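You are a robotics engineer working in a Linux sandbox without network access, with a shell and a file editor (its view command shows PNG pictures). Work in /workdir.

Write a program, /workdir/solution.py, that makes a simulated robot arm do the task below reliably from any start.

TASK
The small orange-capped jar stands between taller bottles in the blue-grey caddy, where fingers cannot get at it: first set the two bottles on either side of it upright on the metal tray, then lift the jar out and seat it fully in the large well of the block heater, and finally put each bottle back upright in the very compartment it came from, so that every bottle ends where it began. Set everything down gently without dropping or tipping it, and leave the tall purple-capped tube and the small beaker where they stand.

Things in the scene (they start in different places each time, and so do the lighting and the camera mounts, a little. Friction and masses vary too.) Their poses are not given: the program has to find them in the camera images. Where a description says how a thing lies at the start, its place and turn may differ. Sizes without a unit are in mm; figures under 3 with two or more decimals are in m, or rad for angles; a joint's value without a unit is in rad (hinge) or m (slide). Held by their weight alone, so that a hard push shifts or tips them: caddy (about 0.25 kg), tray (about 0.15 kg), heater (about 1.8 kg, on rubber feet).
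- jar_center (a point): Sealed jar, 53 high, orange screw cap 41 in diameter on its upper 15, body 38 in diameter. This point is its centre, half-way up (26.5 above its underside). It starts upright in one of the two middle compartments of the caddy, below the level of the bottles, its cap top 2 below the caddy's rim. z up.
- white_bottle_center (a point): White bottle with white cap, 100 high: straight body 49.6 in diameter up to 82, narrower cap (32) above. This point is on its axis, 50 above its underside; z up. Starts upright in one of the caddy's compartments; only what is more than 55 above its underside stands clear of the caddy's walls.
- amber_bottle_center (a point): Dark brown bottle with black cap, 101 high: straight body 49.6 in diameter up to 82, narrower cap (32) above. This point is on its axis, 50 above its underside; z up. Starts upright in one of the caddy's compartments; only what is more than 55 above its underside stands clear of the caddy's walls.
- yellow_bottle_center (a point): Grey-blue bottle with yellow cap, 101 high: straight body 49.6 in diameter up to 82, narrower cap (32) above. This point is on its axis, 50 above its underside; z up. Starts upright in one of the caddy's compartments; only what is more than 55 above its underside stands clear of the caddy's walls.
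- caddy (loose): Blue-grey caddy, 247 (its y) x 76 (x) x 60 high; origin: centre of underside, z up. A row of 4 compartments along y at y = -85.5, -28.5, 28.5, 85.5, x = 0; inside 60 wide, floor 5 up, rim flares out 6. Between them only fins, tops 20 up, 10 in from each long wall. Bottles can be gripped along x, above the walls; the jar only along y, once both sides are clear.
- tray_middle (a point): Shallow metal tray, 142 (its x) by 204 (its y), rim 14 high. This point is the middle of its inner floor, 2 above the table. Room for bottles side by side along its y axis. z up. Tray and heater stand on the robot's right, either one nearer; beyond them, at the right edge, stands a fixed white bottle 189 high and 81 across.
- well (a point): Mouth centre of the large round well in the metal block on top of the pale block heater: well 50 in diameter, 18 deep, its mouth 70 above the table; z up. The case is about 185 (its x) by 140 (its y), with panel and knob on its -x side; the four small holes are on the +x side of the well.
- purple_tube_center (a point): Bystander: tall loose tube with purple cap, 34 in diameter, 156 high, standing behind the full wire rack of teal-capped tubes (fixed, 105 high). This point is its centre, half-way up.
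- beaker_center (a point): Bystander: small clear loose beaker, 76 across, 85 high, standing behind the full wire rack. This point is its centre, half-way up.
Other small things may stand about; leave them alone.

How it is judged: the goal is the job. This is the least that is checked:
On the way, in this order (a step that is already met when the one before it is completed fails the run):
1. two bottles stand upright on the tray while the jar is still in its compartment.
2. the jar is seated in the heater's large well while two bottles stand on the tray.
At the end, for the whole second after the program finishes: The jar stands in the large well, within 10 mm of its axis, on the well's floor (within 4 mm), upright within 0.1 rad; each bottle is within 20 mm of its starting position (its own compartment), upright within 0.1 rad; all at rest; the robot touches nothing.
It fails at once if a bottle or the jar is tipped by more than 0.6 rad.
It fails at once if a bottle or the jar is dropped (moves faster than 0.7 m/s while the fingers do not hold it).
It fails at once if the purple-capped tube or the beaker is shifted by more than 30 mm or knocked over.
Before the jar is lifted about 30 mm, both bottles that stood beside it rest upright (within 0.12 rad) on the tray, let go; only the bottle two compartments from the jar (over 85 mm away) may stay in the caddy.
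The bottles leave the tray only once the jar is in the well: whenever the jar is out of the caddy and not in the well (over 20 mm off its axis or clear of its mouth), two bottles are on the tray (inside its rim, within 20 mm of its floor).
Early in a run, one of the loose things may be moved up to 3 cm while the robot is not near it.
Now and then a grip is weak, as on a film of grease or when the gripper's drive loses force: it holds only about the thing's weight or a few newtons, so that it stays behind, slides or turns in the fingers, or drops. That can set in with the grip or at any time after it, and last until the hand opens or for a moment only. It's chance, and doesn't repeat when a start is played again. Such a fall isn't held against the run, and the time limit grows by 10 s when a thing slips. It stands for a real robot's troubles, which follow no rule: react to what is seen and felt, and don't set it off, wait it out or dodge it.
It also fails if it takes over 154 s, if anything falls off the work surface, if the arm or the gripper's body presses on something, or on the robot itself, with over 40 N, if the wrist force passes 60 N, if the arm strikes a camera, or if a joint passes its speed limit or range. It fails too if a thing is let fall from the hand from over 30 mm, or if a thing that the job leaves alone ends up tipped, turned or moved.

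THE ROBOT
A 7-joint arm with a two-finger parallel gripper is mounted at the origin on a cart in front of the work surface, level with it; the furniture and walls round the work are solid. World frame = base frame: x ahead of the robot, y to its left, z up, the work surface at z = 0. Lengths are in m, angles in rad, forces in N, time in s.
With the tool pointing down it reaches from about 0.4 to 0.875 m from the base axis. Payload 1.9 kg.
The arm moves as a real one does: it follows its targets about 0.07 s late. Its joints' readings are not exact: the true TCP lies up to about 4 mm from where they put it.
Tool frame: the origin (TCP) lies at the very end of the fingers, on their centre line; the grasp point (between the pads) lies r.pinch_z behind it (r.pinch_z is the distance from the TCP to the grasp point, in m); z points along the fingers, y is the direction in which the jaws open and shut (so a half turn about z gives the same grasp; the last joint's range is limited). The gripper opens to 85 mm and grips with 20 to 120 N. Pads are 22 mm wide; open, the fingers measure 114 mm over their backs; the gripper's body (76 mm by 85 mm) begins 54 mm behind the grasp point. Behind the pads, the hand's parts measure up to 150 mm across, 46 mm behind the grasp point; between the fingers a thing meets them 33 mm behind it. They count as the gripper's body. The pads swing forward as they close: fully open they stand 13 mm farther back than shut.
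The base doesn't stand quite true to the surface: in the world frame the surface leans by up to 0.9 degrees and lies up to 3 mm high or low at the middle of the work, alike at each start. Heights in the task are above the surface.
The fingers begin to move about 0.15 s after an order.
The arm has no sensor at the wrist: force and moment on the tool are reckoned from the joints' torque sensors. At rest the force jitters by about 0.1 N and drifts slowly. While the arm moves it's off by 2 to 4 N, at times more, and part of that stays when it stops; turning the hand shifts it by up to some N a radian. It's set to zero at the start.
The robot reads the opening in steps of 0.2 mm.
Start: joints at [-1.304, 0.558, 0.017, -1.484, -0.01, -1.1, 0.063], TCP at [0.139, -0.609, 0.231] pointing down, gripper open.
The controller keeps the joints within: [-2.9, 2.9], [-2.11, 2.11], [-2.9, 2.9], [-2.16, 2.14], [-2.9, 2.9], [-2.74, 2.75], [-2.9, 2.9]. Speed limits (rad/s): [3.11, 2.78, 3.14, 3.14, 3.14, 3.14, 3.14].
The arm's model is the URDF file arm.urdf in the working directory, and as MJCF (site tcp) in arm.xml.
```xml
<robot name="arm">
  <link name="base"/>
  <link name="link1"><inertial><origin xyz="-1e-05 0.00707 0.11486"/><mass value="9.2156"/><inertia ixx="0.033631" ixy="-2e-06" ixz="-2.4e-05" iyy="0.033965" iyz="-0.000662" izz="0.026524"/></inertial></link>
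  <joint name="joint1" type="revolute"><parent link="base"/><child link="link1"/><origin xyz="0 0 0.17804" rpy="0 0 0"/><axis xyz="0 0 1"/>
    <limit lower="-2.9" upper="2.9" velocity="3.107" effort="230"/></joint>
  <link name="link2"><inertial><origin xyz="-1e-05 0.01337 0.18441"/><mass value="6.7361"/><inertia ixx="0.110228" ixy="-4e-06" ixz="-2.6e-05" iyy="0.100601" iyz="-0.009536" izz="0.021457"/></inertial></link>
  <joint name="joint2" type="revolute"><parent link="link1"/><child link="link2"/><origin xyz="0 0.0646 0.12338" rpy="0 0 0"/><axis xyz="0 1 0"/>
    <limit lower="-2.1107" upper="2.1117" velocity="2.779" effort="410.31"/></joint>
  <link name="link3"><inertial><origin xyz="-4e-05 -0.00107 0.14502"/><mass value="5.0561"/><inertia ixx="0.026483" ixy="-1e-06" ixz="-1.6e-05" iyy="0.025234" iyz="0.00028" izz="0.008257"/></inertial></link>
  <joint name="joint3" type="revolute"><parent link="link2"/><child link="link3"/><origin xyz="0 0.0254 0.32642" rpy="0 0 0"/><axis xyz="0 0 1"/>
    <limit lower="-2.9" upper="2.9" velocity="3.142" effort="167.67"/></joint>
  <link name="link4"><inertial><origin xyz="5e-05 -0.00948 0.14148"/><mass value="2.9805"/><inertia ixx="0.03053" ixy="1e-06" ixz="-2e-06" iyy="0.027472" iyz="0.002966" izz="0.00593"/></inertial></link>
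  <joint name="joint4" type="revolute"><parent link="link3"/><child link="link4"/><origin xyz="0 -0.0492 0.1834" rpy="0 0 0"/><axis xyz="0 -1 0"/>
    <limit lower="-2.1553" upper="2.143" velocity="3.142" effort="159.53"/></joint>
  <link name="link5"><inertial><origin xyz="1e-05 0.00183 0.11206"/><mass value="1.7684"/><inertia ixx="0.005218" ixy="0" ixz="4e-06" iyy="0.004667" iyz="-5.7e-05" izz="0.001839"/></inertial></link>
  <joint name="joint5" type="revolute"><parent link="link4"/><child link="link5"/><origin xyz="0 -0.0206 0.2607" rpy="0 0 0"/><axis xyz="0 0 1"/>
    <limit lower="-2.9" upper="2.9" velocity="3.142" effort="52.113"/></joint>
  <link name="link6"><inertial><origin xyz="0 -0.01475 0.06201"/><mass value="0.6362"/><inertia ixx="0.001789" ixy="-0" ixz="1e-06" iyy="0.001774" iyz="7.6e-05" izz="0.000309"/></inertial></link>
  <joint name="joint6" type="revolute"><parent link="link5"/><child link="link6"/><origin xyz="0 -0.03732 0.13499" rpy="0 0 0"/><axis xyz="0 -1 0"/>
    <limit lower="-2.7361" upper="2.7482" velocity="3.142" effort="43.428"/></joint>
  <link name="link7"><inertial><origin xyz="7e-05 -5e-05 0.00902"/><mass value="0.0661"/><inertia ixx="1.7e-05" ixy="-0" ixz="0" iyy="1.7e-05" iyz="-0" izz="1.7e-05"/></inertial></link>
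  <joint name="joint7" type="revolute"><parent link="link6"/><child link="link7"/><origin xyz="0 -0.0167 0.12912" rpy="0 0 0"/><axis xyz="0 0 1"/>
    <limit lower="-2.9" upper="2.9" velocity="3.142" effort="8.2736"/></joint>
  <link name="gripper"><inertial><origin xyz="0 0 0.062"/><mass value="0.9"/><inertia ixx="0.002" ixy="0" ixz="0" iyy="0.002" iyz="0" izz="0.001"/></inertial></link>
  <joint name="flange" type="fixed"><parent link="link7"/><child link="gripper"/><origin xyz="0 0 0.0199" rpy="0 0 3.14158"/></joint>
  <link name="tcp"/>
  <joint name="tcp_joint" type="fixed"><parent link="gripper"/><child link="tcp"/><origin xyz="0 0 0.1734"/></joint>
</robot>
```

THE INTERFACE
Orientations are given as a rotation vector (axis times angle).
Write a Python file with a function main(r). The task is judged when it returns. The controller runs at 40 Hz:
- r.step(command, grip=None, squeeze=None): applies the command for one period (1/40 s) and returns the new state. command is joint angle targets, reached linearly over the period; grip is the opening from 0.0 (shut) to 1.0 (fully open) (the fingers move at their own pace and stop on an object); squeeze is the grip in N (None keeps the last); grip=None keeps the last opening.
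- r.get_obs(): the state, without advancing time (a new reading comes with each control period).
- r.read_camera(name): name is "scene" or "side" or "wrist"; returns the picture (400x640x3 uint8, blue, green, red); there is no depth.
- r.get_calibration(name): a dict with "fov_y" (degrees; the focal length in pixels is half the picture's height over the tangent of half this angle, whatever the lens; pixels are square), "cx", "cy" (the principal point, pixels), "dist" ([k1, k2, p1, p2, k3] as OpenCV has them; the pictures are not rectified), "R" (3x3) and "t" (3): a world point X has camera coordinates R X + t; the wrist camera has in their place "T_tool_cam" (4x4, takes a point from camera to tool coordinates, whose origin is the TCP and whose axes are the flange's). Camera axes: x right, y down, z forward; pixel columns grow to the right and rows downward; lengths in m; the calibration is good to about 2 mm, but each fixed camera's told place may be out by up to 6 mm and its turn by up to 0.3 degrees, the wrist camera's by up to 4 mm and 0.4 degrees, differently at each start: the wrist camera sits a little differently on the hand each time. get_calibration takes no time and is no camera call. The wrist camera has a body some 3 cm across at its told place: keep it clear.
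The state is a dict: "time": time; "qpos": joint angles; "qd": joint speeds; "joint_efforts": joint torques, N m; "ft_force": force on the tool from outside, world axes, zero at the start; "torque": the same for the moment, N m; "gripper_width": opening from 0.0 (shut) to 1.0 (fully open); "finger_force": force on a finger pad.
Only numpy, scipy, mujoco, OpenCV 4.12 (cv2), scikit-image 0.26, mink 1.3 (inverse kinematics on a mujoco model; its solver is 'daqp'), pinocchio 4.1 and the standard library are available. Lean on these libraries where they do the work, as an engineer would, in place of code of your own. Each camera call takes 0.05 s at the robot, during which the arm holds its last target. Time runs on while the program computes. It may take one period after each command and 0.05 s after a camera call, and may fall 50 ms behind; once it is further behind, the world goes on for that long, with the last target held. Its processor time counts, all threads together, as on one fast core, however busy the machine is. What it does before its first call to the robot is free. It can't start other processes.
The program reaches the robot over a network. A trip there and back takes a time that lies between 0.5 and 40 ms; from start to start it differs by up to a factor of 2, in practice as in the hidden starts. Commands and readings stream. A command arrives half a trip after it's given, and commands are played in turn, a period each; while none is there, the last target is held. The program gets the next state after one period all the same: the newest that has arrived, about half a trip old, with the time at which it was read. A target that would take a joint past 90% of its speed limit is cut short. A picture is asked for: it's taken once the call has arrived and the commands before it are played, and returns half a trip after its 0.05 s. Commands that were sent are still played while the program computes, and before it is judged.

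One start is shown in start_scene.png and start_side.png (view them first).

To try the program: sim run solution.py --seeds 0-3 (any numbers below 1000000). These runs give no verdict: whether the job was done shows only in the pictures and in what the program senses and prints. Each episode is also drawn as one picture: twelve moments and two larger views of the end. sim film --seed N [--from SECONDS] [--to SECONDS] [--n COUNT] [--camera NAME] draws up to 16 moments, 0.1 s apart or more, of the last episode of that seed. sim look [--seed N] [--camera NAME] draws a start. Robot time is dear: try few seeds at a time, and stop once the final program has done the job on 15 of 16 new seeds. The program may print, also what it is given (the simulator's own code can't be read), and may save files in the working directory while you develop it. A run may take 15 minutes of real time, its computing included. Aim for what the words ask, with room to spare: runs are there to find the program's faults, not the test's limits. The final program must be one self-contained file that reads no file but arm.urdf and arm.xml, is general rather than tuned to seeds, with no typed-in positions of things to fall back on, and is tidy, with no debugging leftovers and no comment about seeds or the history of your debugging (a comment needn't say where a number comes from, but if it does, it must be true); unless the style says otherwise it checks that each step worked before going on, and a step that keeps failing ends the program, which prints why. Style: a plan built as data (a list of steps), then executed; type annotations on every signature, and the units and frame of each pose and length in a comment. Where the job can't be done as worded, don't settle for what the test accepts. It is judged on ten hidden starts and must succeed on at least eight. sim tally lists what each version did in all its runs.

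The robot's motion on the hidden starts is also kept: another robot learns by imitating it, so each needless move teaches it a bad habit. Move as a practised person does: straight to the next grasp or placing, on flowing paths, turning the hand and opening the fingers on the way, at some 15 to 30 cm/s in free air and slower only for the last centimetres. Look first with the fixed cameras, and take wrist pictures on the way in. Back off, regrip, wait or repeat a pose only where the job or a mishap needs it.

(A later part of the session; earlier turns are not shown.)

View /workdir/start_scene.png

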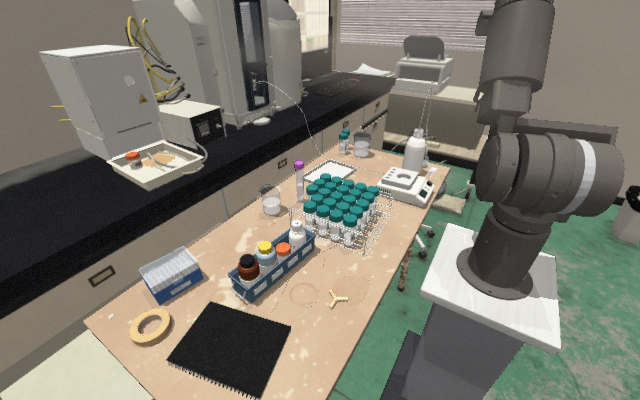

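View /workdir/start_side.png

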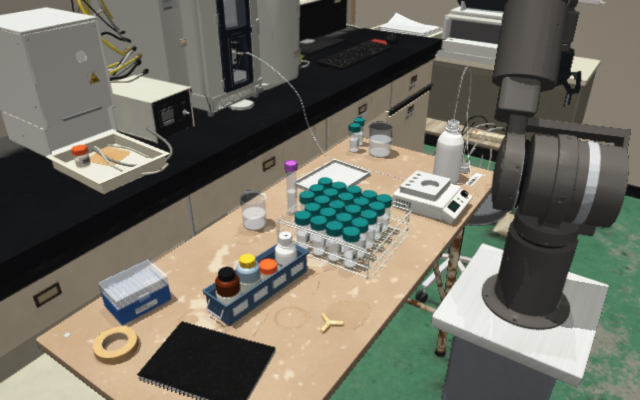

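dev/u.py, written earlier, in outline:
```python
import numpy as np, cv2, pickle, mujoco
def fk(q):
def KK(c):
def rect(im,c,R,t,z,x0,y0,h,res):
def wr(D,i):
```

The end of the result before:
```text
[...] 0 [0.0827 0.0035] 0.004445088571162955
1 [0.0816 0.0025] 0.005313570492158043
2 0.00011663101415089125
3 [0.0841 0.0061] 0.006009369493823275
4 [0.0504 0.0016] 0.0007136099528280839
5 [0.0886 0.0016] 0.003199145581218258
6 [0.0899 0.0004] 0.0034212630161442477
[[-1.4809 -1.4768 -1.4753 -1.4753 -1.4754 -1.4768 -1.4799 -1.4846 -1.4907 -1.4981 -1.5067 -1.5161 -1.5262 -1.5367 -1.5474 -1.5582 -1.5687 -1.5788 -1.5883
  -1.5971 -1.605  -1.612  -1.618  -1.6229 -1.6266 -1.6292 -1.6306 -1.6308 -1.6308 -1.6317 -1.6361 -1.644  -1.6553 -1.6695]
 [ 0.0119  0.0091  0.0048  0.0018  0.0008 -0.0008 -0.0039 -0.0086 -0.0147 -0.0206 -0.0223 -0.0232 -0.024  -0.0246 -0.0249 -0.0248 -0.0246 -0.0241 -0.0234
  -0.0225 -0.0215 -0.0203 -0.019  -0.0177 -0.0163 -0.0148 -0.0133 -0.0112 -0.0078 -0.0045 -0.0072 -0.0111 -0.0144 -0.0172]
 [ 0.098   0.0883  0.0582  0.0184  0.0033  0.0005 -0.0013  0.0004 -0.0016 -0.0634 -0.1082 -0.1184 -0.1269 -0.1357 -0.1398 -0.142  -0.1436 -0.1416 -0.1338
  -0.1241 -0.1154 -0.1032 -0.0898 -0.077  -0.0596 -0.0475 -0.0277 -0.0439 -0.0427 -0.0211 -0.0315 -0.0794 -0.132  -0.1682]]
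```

```bash
cd /workdir; cat > dev/vis.py <<'E'
from __future__ import annotations
from dataclasses import dataclass
from typing import Any, Callable
import cv2
import numpy as np
from scipy.optimize import least_squares
cv2.setNumThreads(1)
Array = np.ndarray
def spin(yaw: float) -> Array:
    """Rotation matrix for a turn of `yaw` (rad) about z."""
    c, s = np.cos(yaw), np.sin(yaw)
    return np.array([[c, -s, 0.0], [s, c, 0.0], [0.0, 0.0, 1.0]])

# Mixes of log(blue, green, red). The zero-sum ones are blind to shadows.
BLUENESS = np.array([[1.0, -0.7, -0.3]])
COOLNESS = np.array([[1.0, 0.0, -1.0]])
ORANGENESS = np.array([[-0.2, -0.8, 1.0]])
DARKNESS = np.array([[-1.0, -1.0, -1.0]]) / 3
ANY_COLOUR = np.vstack([0.5 * DARKNESS, COOLNESS, 0.5 * ORANGENESS])

@dataclass(frozen=True)
class Shape:
    rings: Array
    normals: Array
    mix: Array
    contrast: float

def box(rings, mix, contrast):
    along = lambda n: np.linspace(-0.88, 0.88, n)
    nx, ny = (int(h / 0.004) for h in rings[0][:2])
    unit = np.array([(s, t) for s in (-1, 1) for t in along(ny)] + [(t, s) for s in (-1, 1) for t in along(nx)])
    normals = np.c_[np.trunc(unit), np.zeros(len(unit))]
    return Shape(np.array([np.c_[unit * (hx, hy), np.full(len(unit), z)] for hx, hy, z in rings]), normals, mix, contrast)

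def lathe(parts, mix, contrast, count=40):
    a = np.linspace(0, 2 * np.pi, count, endpoint=False)
    n = np.c_[np.cos(a), np.sin(a), np.zeros(count)]
    rings = np.concatenate([[n * r + (0, 0, z) for r, z in part] for part in parts], axis=1)
    return Shape(rings, np.tile(n, (len(parts), 1)), mix, contrast)

CADDY = box([(0.038, 0.1235, 0.060), (0.032, 0.1175, 0.0)], BLUENESS, 0.10)
TRAY = box([(0.071, 0.102, 0.014), (0.068, 0.099, 0.0)], COOLNESS, 0.06)
WELL = lathe([[(0.026, 0.070)]], DARKNESS, 0.03, 60)
JAR = lathe([[(0.0205, 0.053), (0.0205, 0.038)]], ORANGENESS, 0.15)
BOTTLE = lathe([[(0.016, 0.1005), (0.016, 0.1005)], [(0.0248, 0.080), (0.0248, 0.060)]], ANY_COLOUR, 0.05)

class View:
    def __init__(self, image, calibration, camera_pose):
        focal = image.shape[0] / 2 / np.tan(np.radians(calibration["fov_y"]) / 2)
        k = np.array([[focal, 0, calibration["cx"]], [0, focal, calibration["cy"]], [0, 0, 1]])
        self.image = cv2.undistort(image, k, np.asarray(calibration["dist"]))
        self.logs = cv2.LUT(self.image, np.log(np.arange(256, dtype=np.float32) + 12))
        self.matrix = k @ np.linalg.inv(camera_pose)[:3]
        self.eye = camera_pose[:3, 3]

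    def project(self, points):
        h = points @ self.matrix[:, :3].T + self.matrix[:, 3]
        return h[..., :2] / h[..., 2:]

    def sample(self, points, mix):
        uv = self.project(points).astype(np.float32)
        return cv2.remap(self.logs, uv, None, cv2.INTER_LINEAR, borderValue=(np.nan,) * 3) @ mix.T

    def outline(self, shape, pose):
        turn = spin(pose[3])
        rays = shape.rings @ turn.T + pose[:3] - self.eye
        outward = (rays * (shape.normals @ turn.T)).sum(-1) / -rays[..., 2]
        return shape.rings[outward.argmax(0), np.arange(len(shape.normals))]

    def search(self, shape, guess, span, turn, cell):
        n = int(span / cell)
        m = int(np.linalg.norm(shape.rings[..., :2], axis=-1).max() / cell) + 2
        feature = cv2.transform(self.logs, shape.mix).reshape(*self.logs.shape[:2], -1)
        fields = {}
        for z in np.unique(shape.rings[..., 2]):
            corner = guess[:3] + (-(n + m) * cell, -(n + m) * cell, z)
            plane = np.array([[cell, 0, corner[0]], [0, cell, corner[1]], [0, 0, corner[2]], [0, 0, 1]])
            size = 2 * (n + m) + 1
            flat = cv2.warpPerspective(feature, self.matrix @ plane, (size, size), flags=cv2.INTER_LINEAR | cv2.WARP_INVERSE_MAP, borderMode=cv2.BORDER_REPLICATE)
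            flat = cv2.GaussianBlur(flat, (3, 3), 0)
            g = (cv2.Sobel(flat, -1, 1, 0, scale=0.25) + 1j * cv2.Sobel(flat, -1, 0, 1, scale=0.25)).reshape(size, size, -1)
            power = (g.real ** 2 + g.imag ** 2).sum(-1) + shape.contrast ** 2
            fields[z] = -g[..., 0] / np.sqrt(power) if len(shape.mix) == 1 else (g * g).sum(-1) / power
        best, best_score = guess, -1.0
        for yaw in guess[3] + 0.06 * np.arange(-int(turn / 0.06), int(turn / 0.06) + 1):
            points = self.outline(shape, np.r_[guess[:3], yaw]) @ spin(yaw).T
            normals = (shape.normals @ (1, 1j, 0) * np.exp(1j * yaw)) ** (1 if len(shape.mix) == 1 else 2)
            votes = np.zeros((2 * n + 1, 2 * n + 1), np.complex64)
            for (i, j), z, normal in zip(np.rint(points[:, :2] / cell).astype(int) + m, points[:, 2], normals.conj().astype(np.complex64)):
                votes += fields[z][j:j + 2 * n + 1, i:i + 2 * n + 1] * normal
            _, score, _, (i, j) = cv2.minMaxLoc(votes.real / len(points))
            if score > best_score:
                best, best_score = np.r_[guess[:2] + (np.array([i, j]) - n) * cell, guess[2], yaw], score
        return best, best_score

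    def fit(self, shape, guess, slack, reaches=(0.005,0.0025)):
        pose = guess.copy()
        for reach in reaches:
            local = self.outline(shape, pose)
            points, normals = local @ spin(pose[3]).T + pose[:3], shape.normals @ spin(pose[3]).T
            pixels = self.project(points)
            tangents = self.project(points + 1e-3 * np.cross(normals, (0, 0, 1))) - pixels
            across = tangents[:, ::-1] * (1, -1) / np.linalg.norm(tangents, axis=1, keepdims=True)
            offsets = np.arange(-reach - 0.00075, reach + 0.00076, 0.00025)
            profile = self.sample(points[:, None] + offsets[:, None] * normals[:, None], shape.mix)
            fall = np.nan_to_num(profile[:, :-6] - profile[:, 6:])
            fall = fall[..., 0] if len(shape.mix) == 1 else np.linalg.norm(fall, axis=-1)
            found = fall.max(1) > shape.contrast
            edges = self.project(points + offsets[3:-3][fall.argmax(1), None] * normals)
            def misfit(step):
                p = guess + step * slack
                return np.r_[((self.project(local @ spin(p[3]).T + p[:3]) - edges) * across).sum(1) * found, step * 0.5]
            result = least_squares(misfit, np.divide(pose - guess, slack, out=np.zeros(4), where=np.array(slack)>0), loss="cauchy", f_scale=0.7, max_nfev=8, ftol=1e-3)
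            pose = guess + result.x * slack
        self.dbg=(self.project(local @ spin(pose[3]).T + pose[:3]),edges[found])
        return pose, float(np.mean(found & (np.abs(result.fun[:-4]) < 1.2)))
E
cat > dev/d.py <<'E'
from u import *
from vis import *
import time
def draw(v,o):
    for p in v.dbg[0]: cv2.circle(o,tuple(((p+.5)*2).astype(int)),1,(0,0,255),-1)
    for p in v.dbg[1]: cv2.circle(o,tuple(((p+.5)*2).astype(int)),1,(0,255,0),-1)
out=[]
for k in (0,1):
    D=pickle.load(open(f'dev/sv_{k}.pkl','rb'))
    for n in ('scene','side'):
        c=D['cal'][n];T=np.eye(4);T[:3,:3]=c['R'];T[:3,3]=c['t'];t0=time.process_time()
        v=View(D[n],c,np.linalg.inv(T));cad,s=v.search(CADDY,np.array([.55,.25,0,0]),.2,.8,.005);print(n,cad,s,time.process_time()-t0)
    for i,(im,o,_) in enumerate(D['pics']):
        c=D['cal']['wrist'];v=View(im,c,fk(o['qpos'])@c['T_tool_cam']);o=cv2.resize(v.image,None,fx=2,fy=2)
        if i in (0,1,2,7,8):
          for nm,sh,turn,cell,sl in (('tray',TRAY,.45,.004,[.02,.02,.01,.2]),('well',WELL,0,.002,[.02,.02,.0,0])):
            t0=time.process_time();p,s=v.search(sh,np.array([.55,-.22,0,0]),.2,turn,cell);t1=time.process_time();p2,f=v.fit(sh,p,np.array(sl));print(i,nm,p,round(s,2),p2,round(f,2),round(t1-t0,3),round(time.process_time()-t1,3));draw(v,o)
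        else:
            t0=time.process_time();p,s=v.search(CADDY,cad,.05,.2,.003);t1=time.process_time();p2,f=v.fit(CADDY,p,np.array([.02,.02,.01,.2]));print(i,'caddy',p,round(s,2),p2,round(f,2),round(t1-t0,3),round(time.process_time()-t1,3));draw(v,o)
            for j,y in enumerate((-.0855,-.0285,.0285,.0855)):
                g=p2+np.r_[spin(p2[3])@[0,y,.005],0];sh=JAR if j==1+k else BOTTLE
                t0=time.process_time();p,s=v.search(sh,g,.012,0,.001);p3,f=v.fit(sh,p,np.array([.01,.01,0,0]),(.002,));draw(v,o)
                print('    ',j,(spin(-p2[3])@(p-g)[:3]*1e3).round(1),round(s,2),(spin(-p2[3])@(p3-g)[:3]*1e3).round(1),round(f,2),round(time.process_time()-t0,3))
        if i in (2,3,4,7+k): out.append(o[:700,250:1150])
cv2.imwrite('m.png',np.vstack([np.hstack(out[i:i+2]) for i in range(0,8,2)]))
E
python dev/d.py
```

View /workdir/m.png

```text
scene [ 0.515  0.265  0.    -0.3  ] 0.67057865858078 0.023225390000000123
side [ 0.51   0.275  0.    -0.3  ] 0.7123863101005554 0.020247450000000056
0 tray [ 0.67  -0.216  0.     0.   ] 0.75 [ 0.6644 -0.2219  0.0103 -0.0501] 0.79 0.015 0.008
0 well [ 0.432 -0.21   0.     0.   ] 0.8 [ 0.4319 -0.2108  0.      0.    ] 0.77 0.004 0.005
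1 tray [ 0.682 -0.204  0.    -0.06 ] 0.68 [ 0.6797 -0.2049  0.0018 -0.046 ] 0.6 0.014 0.006
1 well [ 0.436 -0.21   0.     0.   ] 0.91 [ 0.4363 -0.2106  0.      0.    ] 0.97 0.004 0.004
2 tray [ 0.682 -0.208  0.    -0.06 ] 0.97 [ 0.6829 -0.2074  0.0008 -0.0478] 1.0 0.014 0.005
2 well [ 0.44 -0.21  0.    0.  ] 0.9 [ 0.4396 -0.2107  0.      0.    ] 0.83 0.004 0.005
3 caddy [ 0.522  0.26   0.    -0.3  ] 0.94 [ 0.5223  0.2586 -0.0021 -0.2913] 0.97 0.005 0.005
     0 [-1.7  5.7  0. ] 0.38 [-2.7  6.2  0. ] 0.44 0.009
     1 [0. 0. 0.] 0.97 [-0. -0.  0.] 1.0 0.003
     2 [0. 0. 0.] 0.94 [-0.3  0.1  0. ] 0.72 0.006
     3 [0. 0. 0.] 0.96 [-0.  -0.4  0. ] 0.81 0.005
4 caddy [ 0.525  0.26   0.    -0.3  ] 0.8 [ 0.5243  0.2589 -0.0034 -0.2912] 0.81 0.005 0.005
     0 [-5.1 10.   0. ] 0.28 [-5. 11.  0.] 0.49 0.007
     1 [-0.7 -1.2  0. ] 0.96 [-0.7 -0.8  0. ] 0.7 0.003
     2 [ 0.3 -1.   0. ] 0.86 [ 0.6 -1.4  0. ] 0.5 0.005
     3 [-0.7 -1.2  0. ] 0.9 [-0.3 -0.7  0. ] 0.7 0.005
5 caddy [ 0.519  0.26   0.    -0.3  ] 0.91 [ 0.519   0.26   -0.001  -0.2891] 0.96 0.004 0.004
     0 [4.  7.5 0. ] 0.29 [4.1 7.9 0. ] 0.38 0.005
     1 [0. 0. 0.] 0.97 [0.2 0.6 0. ] 0.72 0.003
     2 [ 1.2 -0.7  0. ] 0.91 [ 1.5 -0.6  0. ] 0.6 0.005
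     3 [ 0.3 -1.   0. ] 0.9 [ 0.2 -0.7  0. ] 0.69 0.004
6 caddy [ 0.519  0.26   0.    -0.3  ] 0.95 [ 0.5188  0.2605 -0.0021 -0.2912] 1.0 0.004 0.005
     0 [1.3 2.5 0. ] 0.48 [1.6 4.  0. ] 0.46 0.006
     1 [0. 0. 0.] 0.97 [ 0.1 -0.   0. ] 1.0 0.003
     2 [ 1.2 -0.7  0. ] 0.93 [ 1.  -0.9  0. ] 0.91 0.005
     3 [ 0.3 -1.   0. ] 0.96 [ 0.3 -1.   0. ] 0.74 0.004
7 tray [ 0.446 -0.232  0.     0.06 ] 0.49 [ 0.4441 -0.2378 -0.0002  0.0575] 0.43 0.014 0.006
7 well [ 0.436 -0.21   0.     0.   ] 0.83 [ 0.4358 -0.2093  0.      0.    ] 0.82 0.003 0.003
8 tray [ 0.686 -0.208  0.    -0.06 ] 0.96 [ 0.6833 -0.2065 -0.0011 -0.0454] 1.0 0.014 0.005
8 well [ 0.514 -0.362  0.     0.   ] 0.58 [ 0.5145 -0.3617  0.      0.    ] 0.42 0.004 0.003
scene [0.45  0.285 0.    0.24 ] 0.6806759238243103 0.01981074000000005
side [0.445 0.28  0.    0.24 ] 0.6367880702018738 0.019377079999999935
0 tray [ 0.398 -0.24   0.     0.   ] 0.95 [ 0.3984 -0.245   0.0079  0.0308] 1.0 0.013 0.006
0 well [ 0.608 -0.236  0.     0.   ] 0.81 [ 0.6074 -0.2358  0.      0.    ] 0.7 0.003 0.003
1 tray [ 0.402 -0.24   0.     0.   ] 0.94 [ 0.4025 -0.2412  0.0053  0.0324] 0.99 0.013 0.005
1 well [ 0.61  -0.232  0.     0.   ] 0.71 [ 0.6101 -0.2322  0.      0.    ] 0.87 0.003 0.003
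2 tray [ 0.382 -0.24   0.     0.   ] 0.87 [ 0.3835 -0.2408  0.0065  0.032 ] 0.86 0.014 0.005
2 well [ 0.382 -0.118  0.     0.   ] 0.73 [ 0.3825 -0.1158  0.      0.    ] 0.5 0.003 0.005
3 caddy [0.445 0.28  0.    0.24 ] 0.92 [ 0.4462  0.2805 -0.0009  0.2487] 0.96 0.004 0.005
     0 [ 0.5 -2.2  0. ] 0.5 [ 0.9 -1.3  0. ] 0.57 0.005
     1 [0.2 1.  0. ] 0.87 [0.2 0.8 0. ] 0.69 0.005
     2 [0. 0. 0.] 0.97 [0.1 0.4 0. ] 1.0 0.003
     3 [ 1.  -0.2  0. ] 0.97 [ 0.6 -0.3  0. ] 0.89 0.005
4 caddy [0.448 0.28  0.    0.24 ] 0.8 [0.4469 0.2809 0.0001 0.2476] 0.83 0.004 0.005
     0 [0.3 5.1 0. ] 0.11 [0.9 4.9 0. ] 0.36 0.006
     1 [1.2 0.7 0. ] 0.73 [0.5 0.1 0. ] 0.59 0.005
     2 [0. 0. 0.] 0.93 [0.3 0.1 0. ] 0.8 0.003
     3 [0.2 1.  0. ] 0.95 [ 0.5 -0.1  0. ] 0.68 0.006
5 caddy [0.445 0.28  0.    0.24 ] 0.86 [ 0.4447  0.2805 -0.0013  0.2534] 0.82 0.004 0.005
     0 [-1.7 -2.7  0. ] 0.47 [-2.2 -2.8  0. ] 0.39 0.007
     1 [ 0.7 -1.2  0. ] 0.82 [ 0.8 -1.   0. ] 0.56 0.006
     2 [ 1.  -0.3  0. ] 0.97 [ 1.1 -0.4  0. ] 0.95 0.003
     3 [ 2.7 -1.7  0. ] 0.72 [ 1.5 -0.8  0. ] 0.61 0.006
6 caddy [0.445 0.28  0.    0.24 ] 0.95 [ 0.4455  0.2807 -0.0005  0.2497] 1.0 0.004 0.005
     0 [ 0.7 -1.2  0. ] 0.59 [ 0.6 -1.2  0. ] 0.38 0.004
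     1 [ 1.  -0.2  0. ] 0.87 [0.9 0.3 0. ] 0.74 0.005
     2 [0. 0. 0.] 0.97 [ 0.2 -0.2  0. ] 0.97 0.003
     3 [ 0.5 -2.2  0. ] 0.92 [ 0.2 -0.9  0. ] 0.78 0.004
7 tray [ 0.382 -0.24   0.     0.06 ] 0.96 [ 0.3817 -0.2405  0.0015  0.0337] 0.96 0.014 0.005
7 well [ 0.376 -0.052  0.     0.   ] 0.63 [ 0.3778 -0.055   0.      0.    ] 0.57 0.003 0.005
8 tray [ 0.622 -0.212  0.     0.06 ] 0.45 [ 0.6194 -0.2096 -0.0002  0.0893] 0.42 0.016 0.006
8 well [ 0.52  -0.356  0.     0.   ] 0.63 [ 0.5212 -0.3581  0.      0.    ] 0.48 0.004 0.004
```

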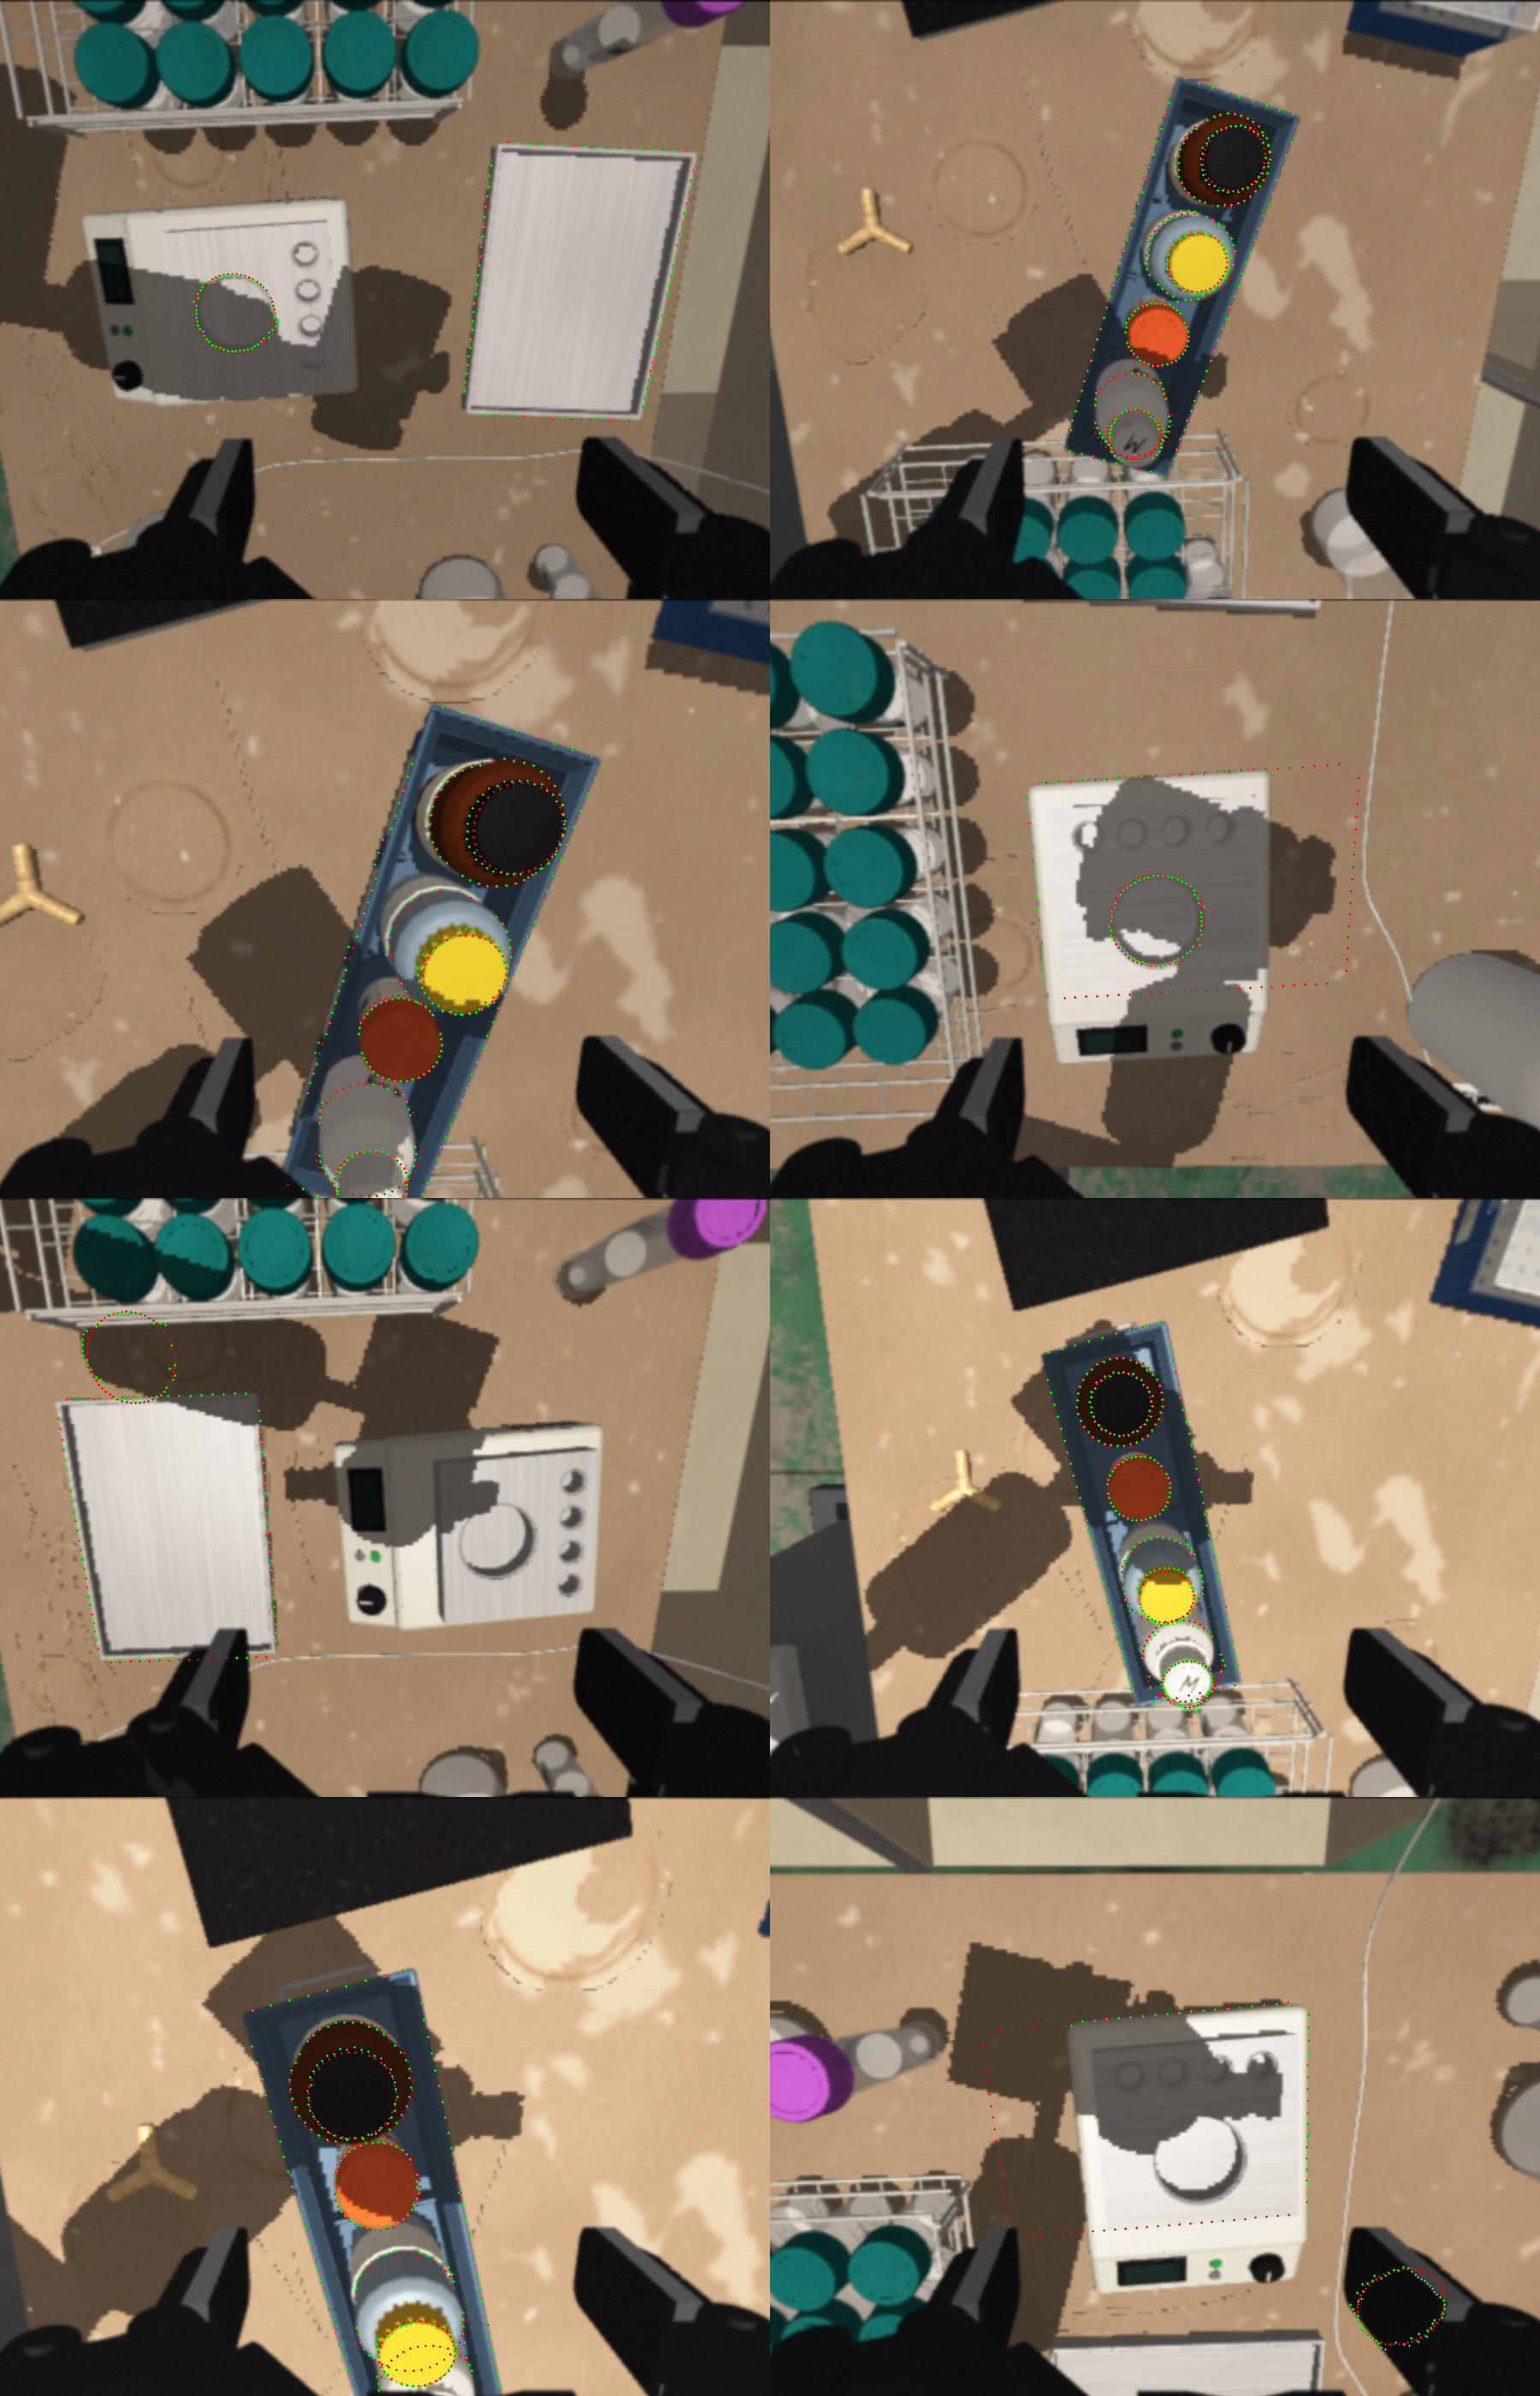

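```bash
cd /workdir; cat > dev/e.py <<'E'
from u import *
from vis import *
D=pickle.load(open(f'dev/sv_0.pkl','rb'));c=D['cal']['wrist']
pts=[(x,s*.0425,.013) for s in (1,-1) for x in np.linspace(-.007,.006,10)]+[(.011,s*y,.013) for s in (1,-1) for y in np.linspace(.0445,.049,6)]
nr=[(0,-s,0) for s in (1,-1) for x in range(10)]+[(1,0,0)]*12
PADS=Shape(np.array([pts]),np.array(nr,float),np.array([[0,-1.,0]]),.1)
F=np.diag([1.,-1,-1,1]);R=[];out=[]
ims=[cv2.imread(f'pics/look_{i}.png') for i in range(9,33)]+[pickle.load(open(f'dev/sv_{k}.pkl','rb'))['wrist'] for k in (0,1)]
for im in ims:
    v=View(im,c,F@c['T_tool_cam']);p,s=v.search(PADS,np.zeros(4),.007,0,.0005);p2,f=v.fit(PADS,p,np.array([.01,.01,.01,0]),(.002,.001));print(p*1e3,round(s,2),(p2*1e3).round(1),f);R.append(p2)
    o=cv2.resize(v.image,None,fx=3,fy=3)
    for p in v.dbg[1]: cv2.circle(o,tuple(((p+.5)*3).astype(int)),1,(0,0,255),-1)
    out.append(o[700:950,700:1550])
print(np.mean(R,0)*1e3,np.std(R,0)*1e3)
cv2.imwrite('m.png',np.vstack([np.hstack(out[i:i+2]) for i in range(0,12,2)]))
out=[]
for k,i,(x,y),yaw in [(0,1,(.4363,-.2106),.062),(0,0,(.4319,-.2108),.062),(1,1,(.6101,-.2322),.08),(1,0,(.6074,-.2358),.08)]:
    D=pickle.load(open(f'dev/sv_{k}.pkl','rb'));im,o,_=D['pics'][i];v=View(im,c,fk(o['qpos'])@c['T_tool_cam'])
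    a=np.arange(.08,-.08,-.0002)[:800];X,Y=np.meshgrid(a,a,indexing='ij');P=np.stack([X,Y,0*X+.07],-1)@spin(yaw).T+[x,y,0]
    o=cv2.remap(v.image,v.project(P).astype('f4'),None,cv2.INTER_CUBIC)
    cv2.circle(o,(400,400),125,(0,0,255));cv2.rectangle(o,(400-280,400-320),(400+280,400+195),(0,0,255))
    for y in (-35.25,-11.75,11.75,35.25): cv2.circle(o,(int(400+y*5),150),40,(0,0,255))
    out.append(o)
cv2.imwrite('m0.png',np.vstack([np.hstack(out[:2]),np.hstack(out[2:])]))
E
python dev/e.py
```

View /workdir/m.png

View /workdir/m0.png

```text
[-3.   1.5  0.   0. ] 0.83 [-3.9  1.7 -1.2  0. ] 0.75
[-4.  -2.5  0.   0. ] 0.97 [-4.5 -2.  -0.5  0. ] 0.84375
[-1.5 -1.   0.   0. ] 0.91 [-0.4 -0.5  3.2  0. ] 0.90625
[-2.5 -3.5  0.   0. ] 0.94 [-1.7 -2.9  2.6  0. ] 0.84375
[-3.5 -2.   0.   0. ] 0.96 [-3.4 -1.8  1.2  0. ] 0.90625
[-2.   2.5  0.   0. ] 0.79 [-0.4  2.7  3.   0. ] 0.9375
[-5.  -0.5  0.   0. ] 0.86 [-3.7 -0.3  2.9  0. ] 0.875
[ 0. -1.  0.  0.] 0.83 [ 1.  -0.2  3.4  0. ] 0.875
[-5. -2.  0.  0.] 0.86 [-3.8 -1.4  3.6  0. ] 0.96875
[-3.   0.5  0.   0. ] 0.92 [-2.7  1.2  0.8  0. ] 0.875
[-3.5 -1.5  0.   0. ] 0.75 [-2.5 -1.1  2.   0. ] 0.8125
[-1.  -1.5  0.   0. ] 0.91 [-0.6 -1.   1.9  0. ] 0.84375
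[-2.5 -2.   0.   0. ] 0.95 [-3.  -1.3 -0.4  0. ] 0.8125
[-4. -2.  0.  0.] 0.75 [-2.6 -1.3  4.   0. ] 0.84375
[2. 2. 0. 0.] 0.94 [ 1.6  2.3 -0.5  0. ] 0.9375
[-3.5  1.5  0.   0. ] 0.9 [-3.2  1.7  1.   0. ] 0.8125
[-5.5 -0.5  0.   0. ] 0.98 [-4.8 -0.1  1.7  0. ] 0.9375
[-1.  -3.5  0.   0. ] 0.94 [-1.5 -3.2 -0.4  0. ] 0.90625
[1.  0.5 0.  0. ] 0.91 [ 0.4  0.9 -0.6  0. ] 0.78125
[-4.5 -1.5  0.   0. ] 0.94 [-3.6 -1.2  2.6  0. ] 0.90625
[-6.  -1.5  0.   0. ] 0.77 [-5.1 -0.9 -0.9  0. ] 0.75
[ 0.5 -4.   0.   0. ] 0.97 [ 0.8 -3.7  1.3  0. ] 0.875
[-2. -1.  0.  0.] 0.95 [-1.4 -0.3  2.4  0. ] 0.9375
[ 0.5 -1.   0.   0. ] 0.81 [ 0.1 -1.   0.2  0. ] 0.75
[-4.  -2.5  0.   0. ] 0.96 [-3.2 -2.1  1.7  0. ] 0.9375
[-2.  -1.5  0.   0. ] 0.95 [-1.1 -0.9  2.3  0. ] 0.8125
[-2.0519 -0.638   1.4386  0.    ] [1.8746 1.5847 1.514  0.    ]
```

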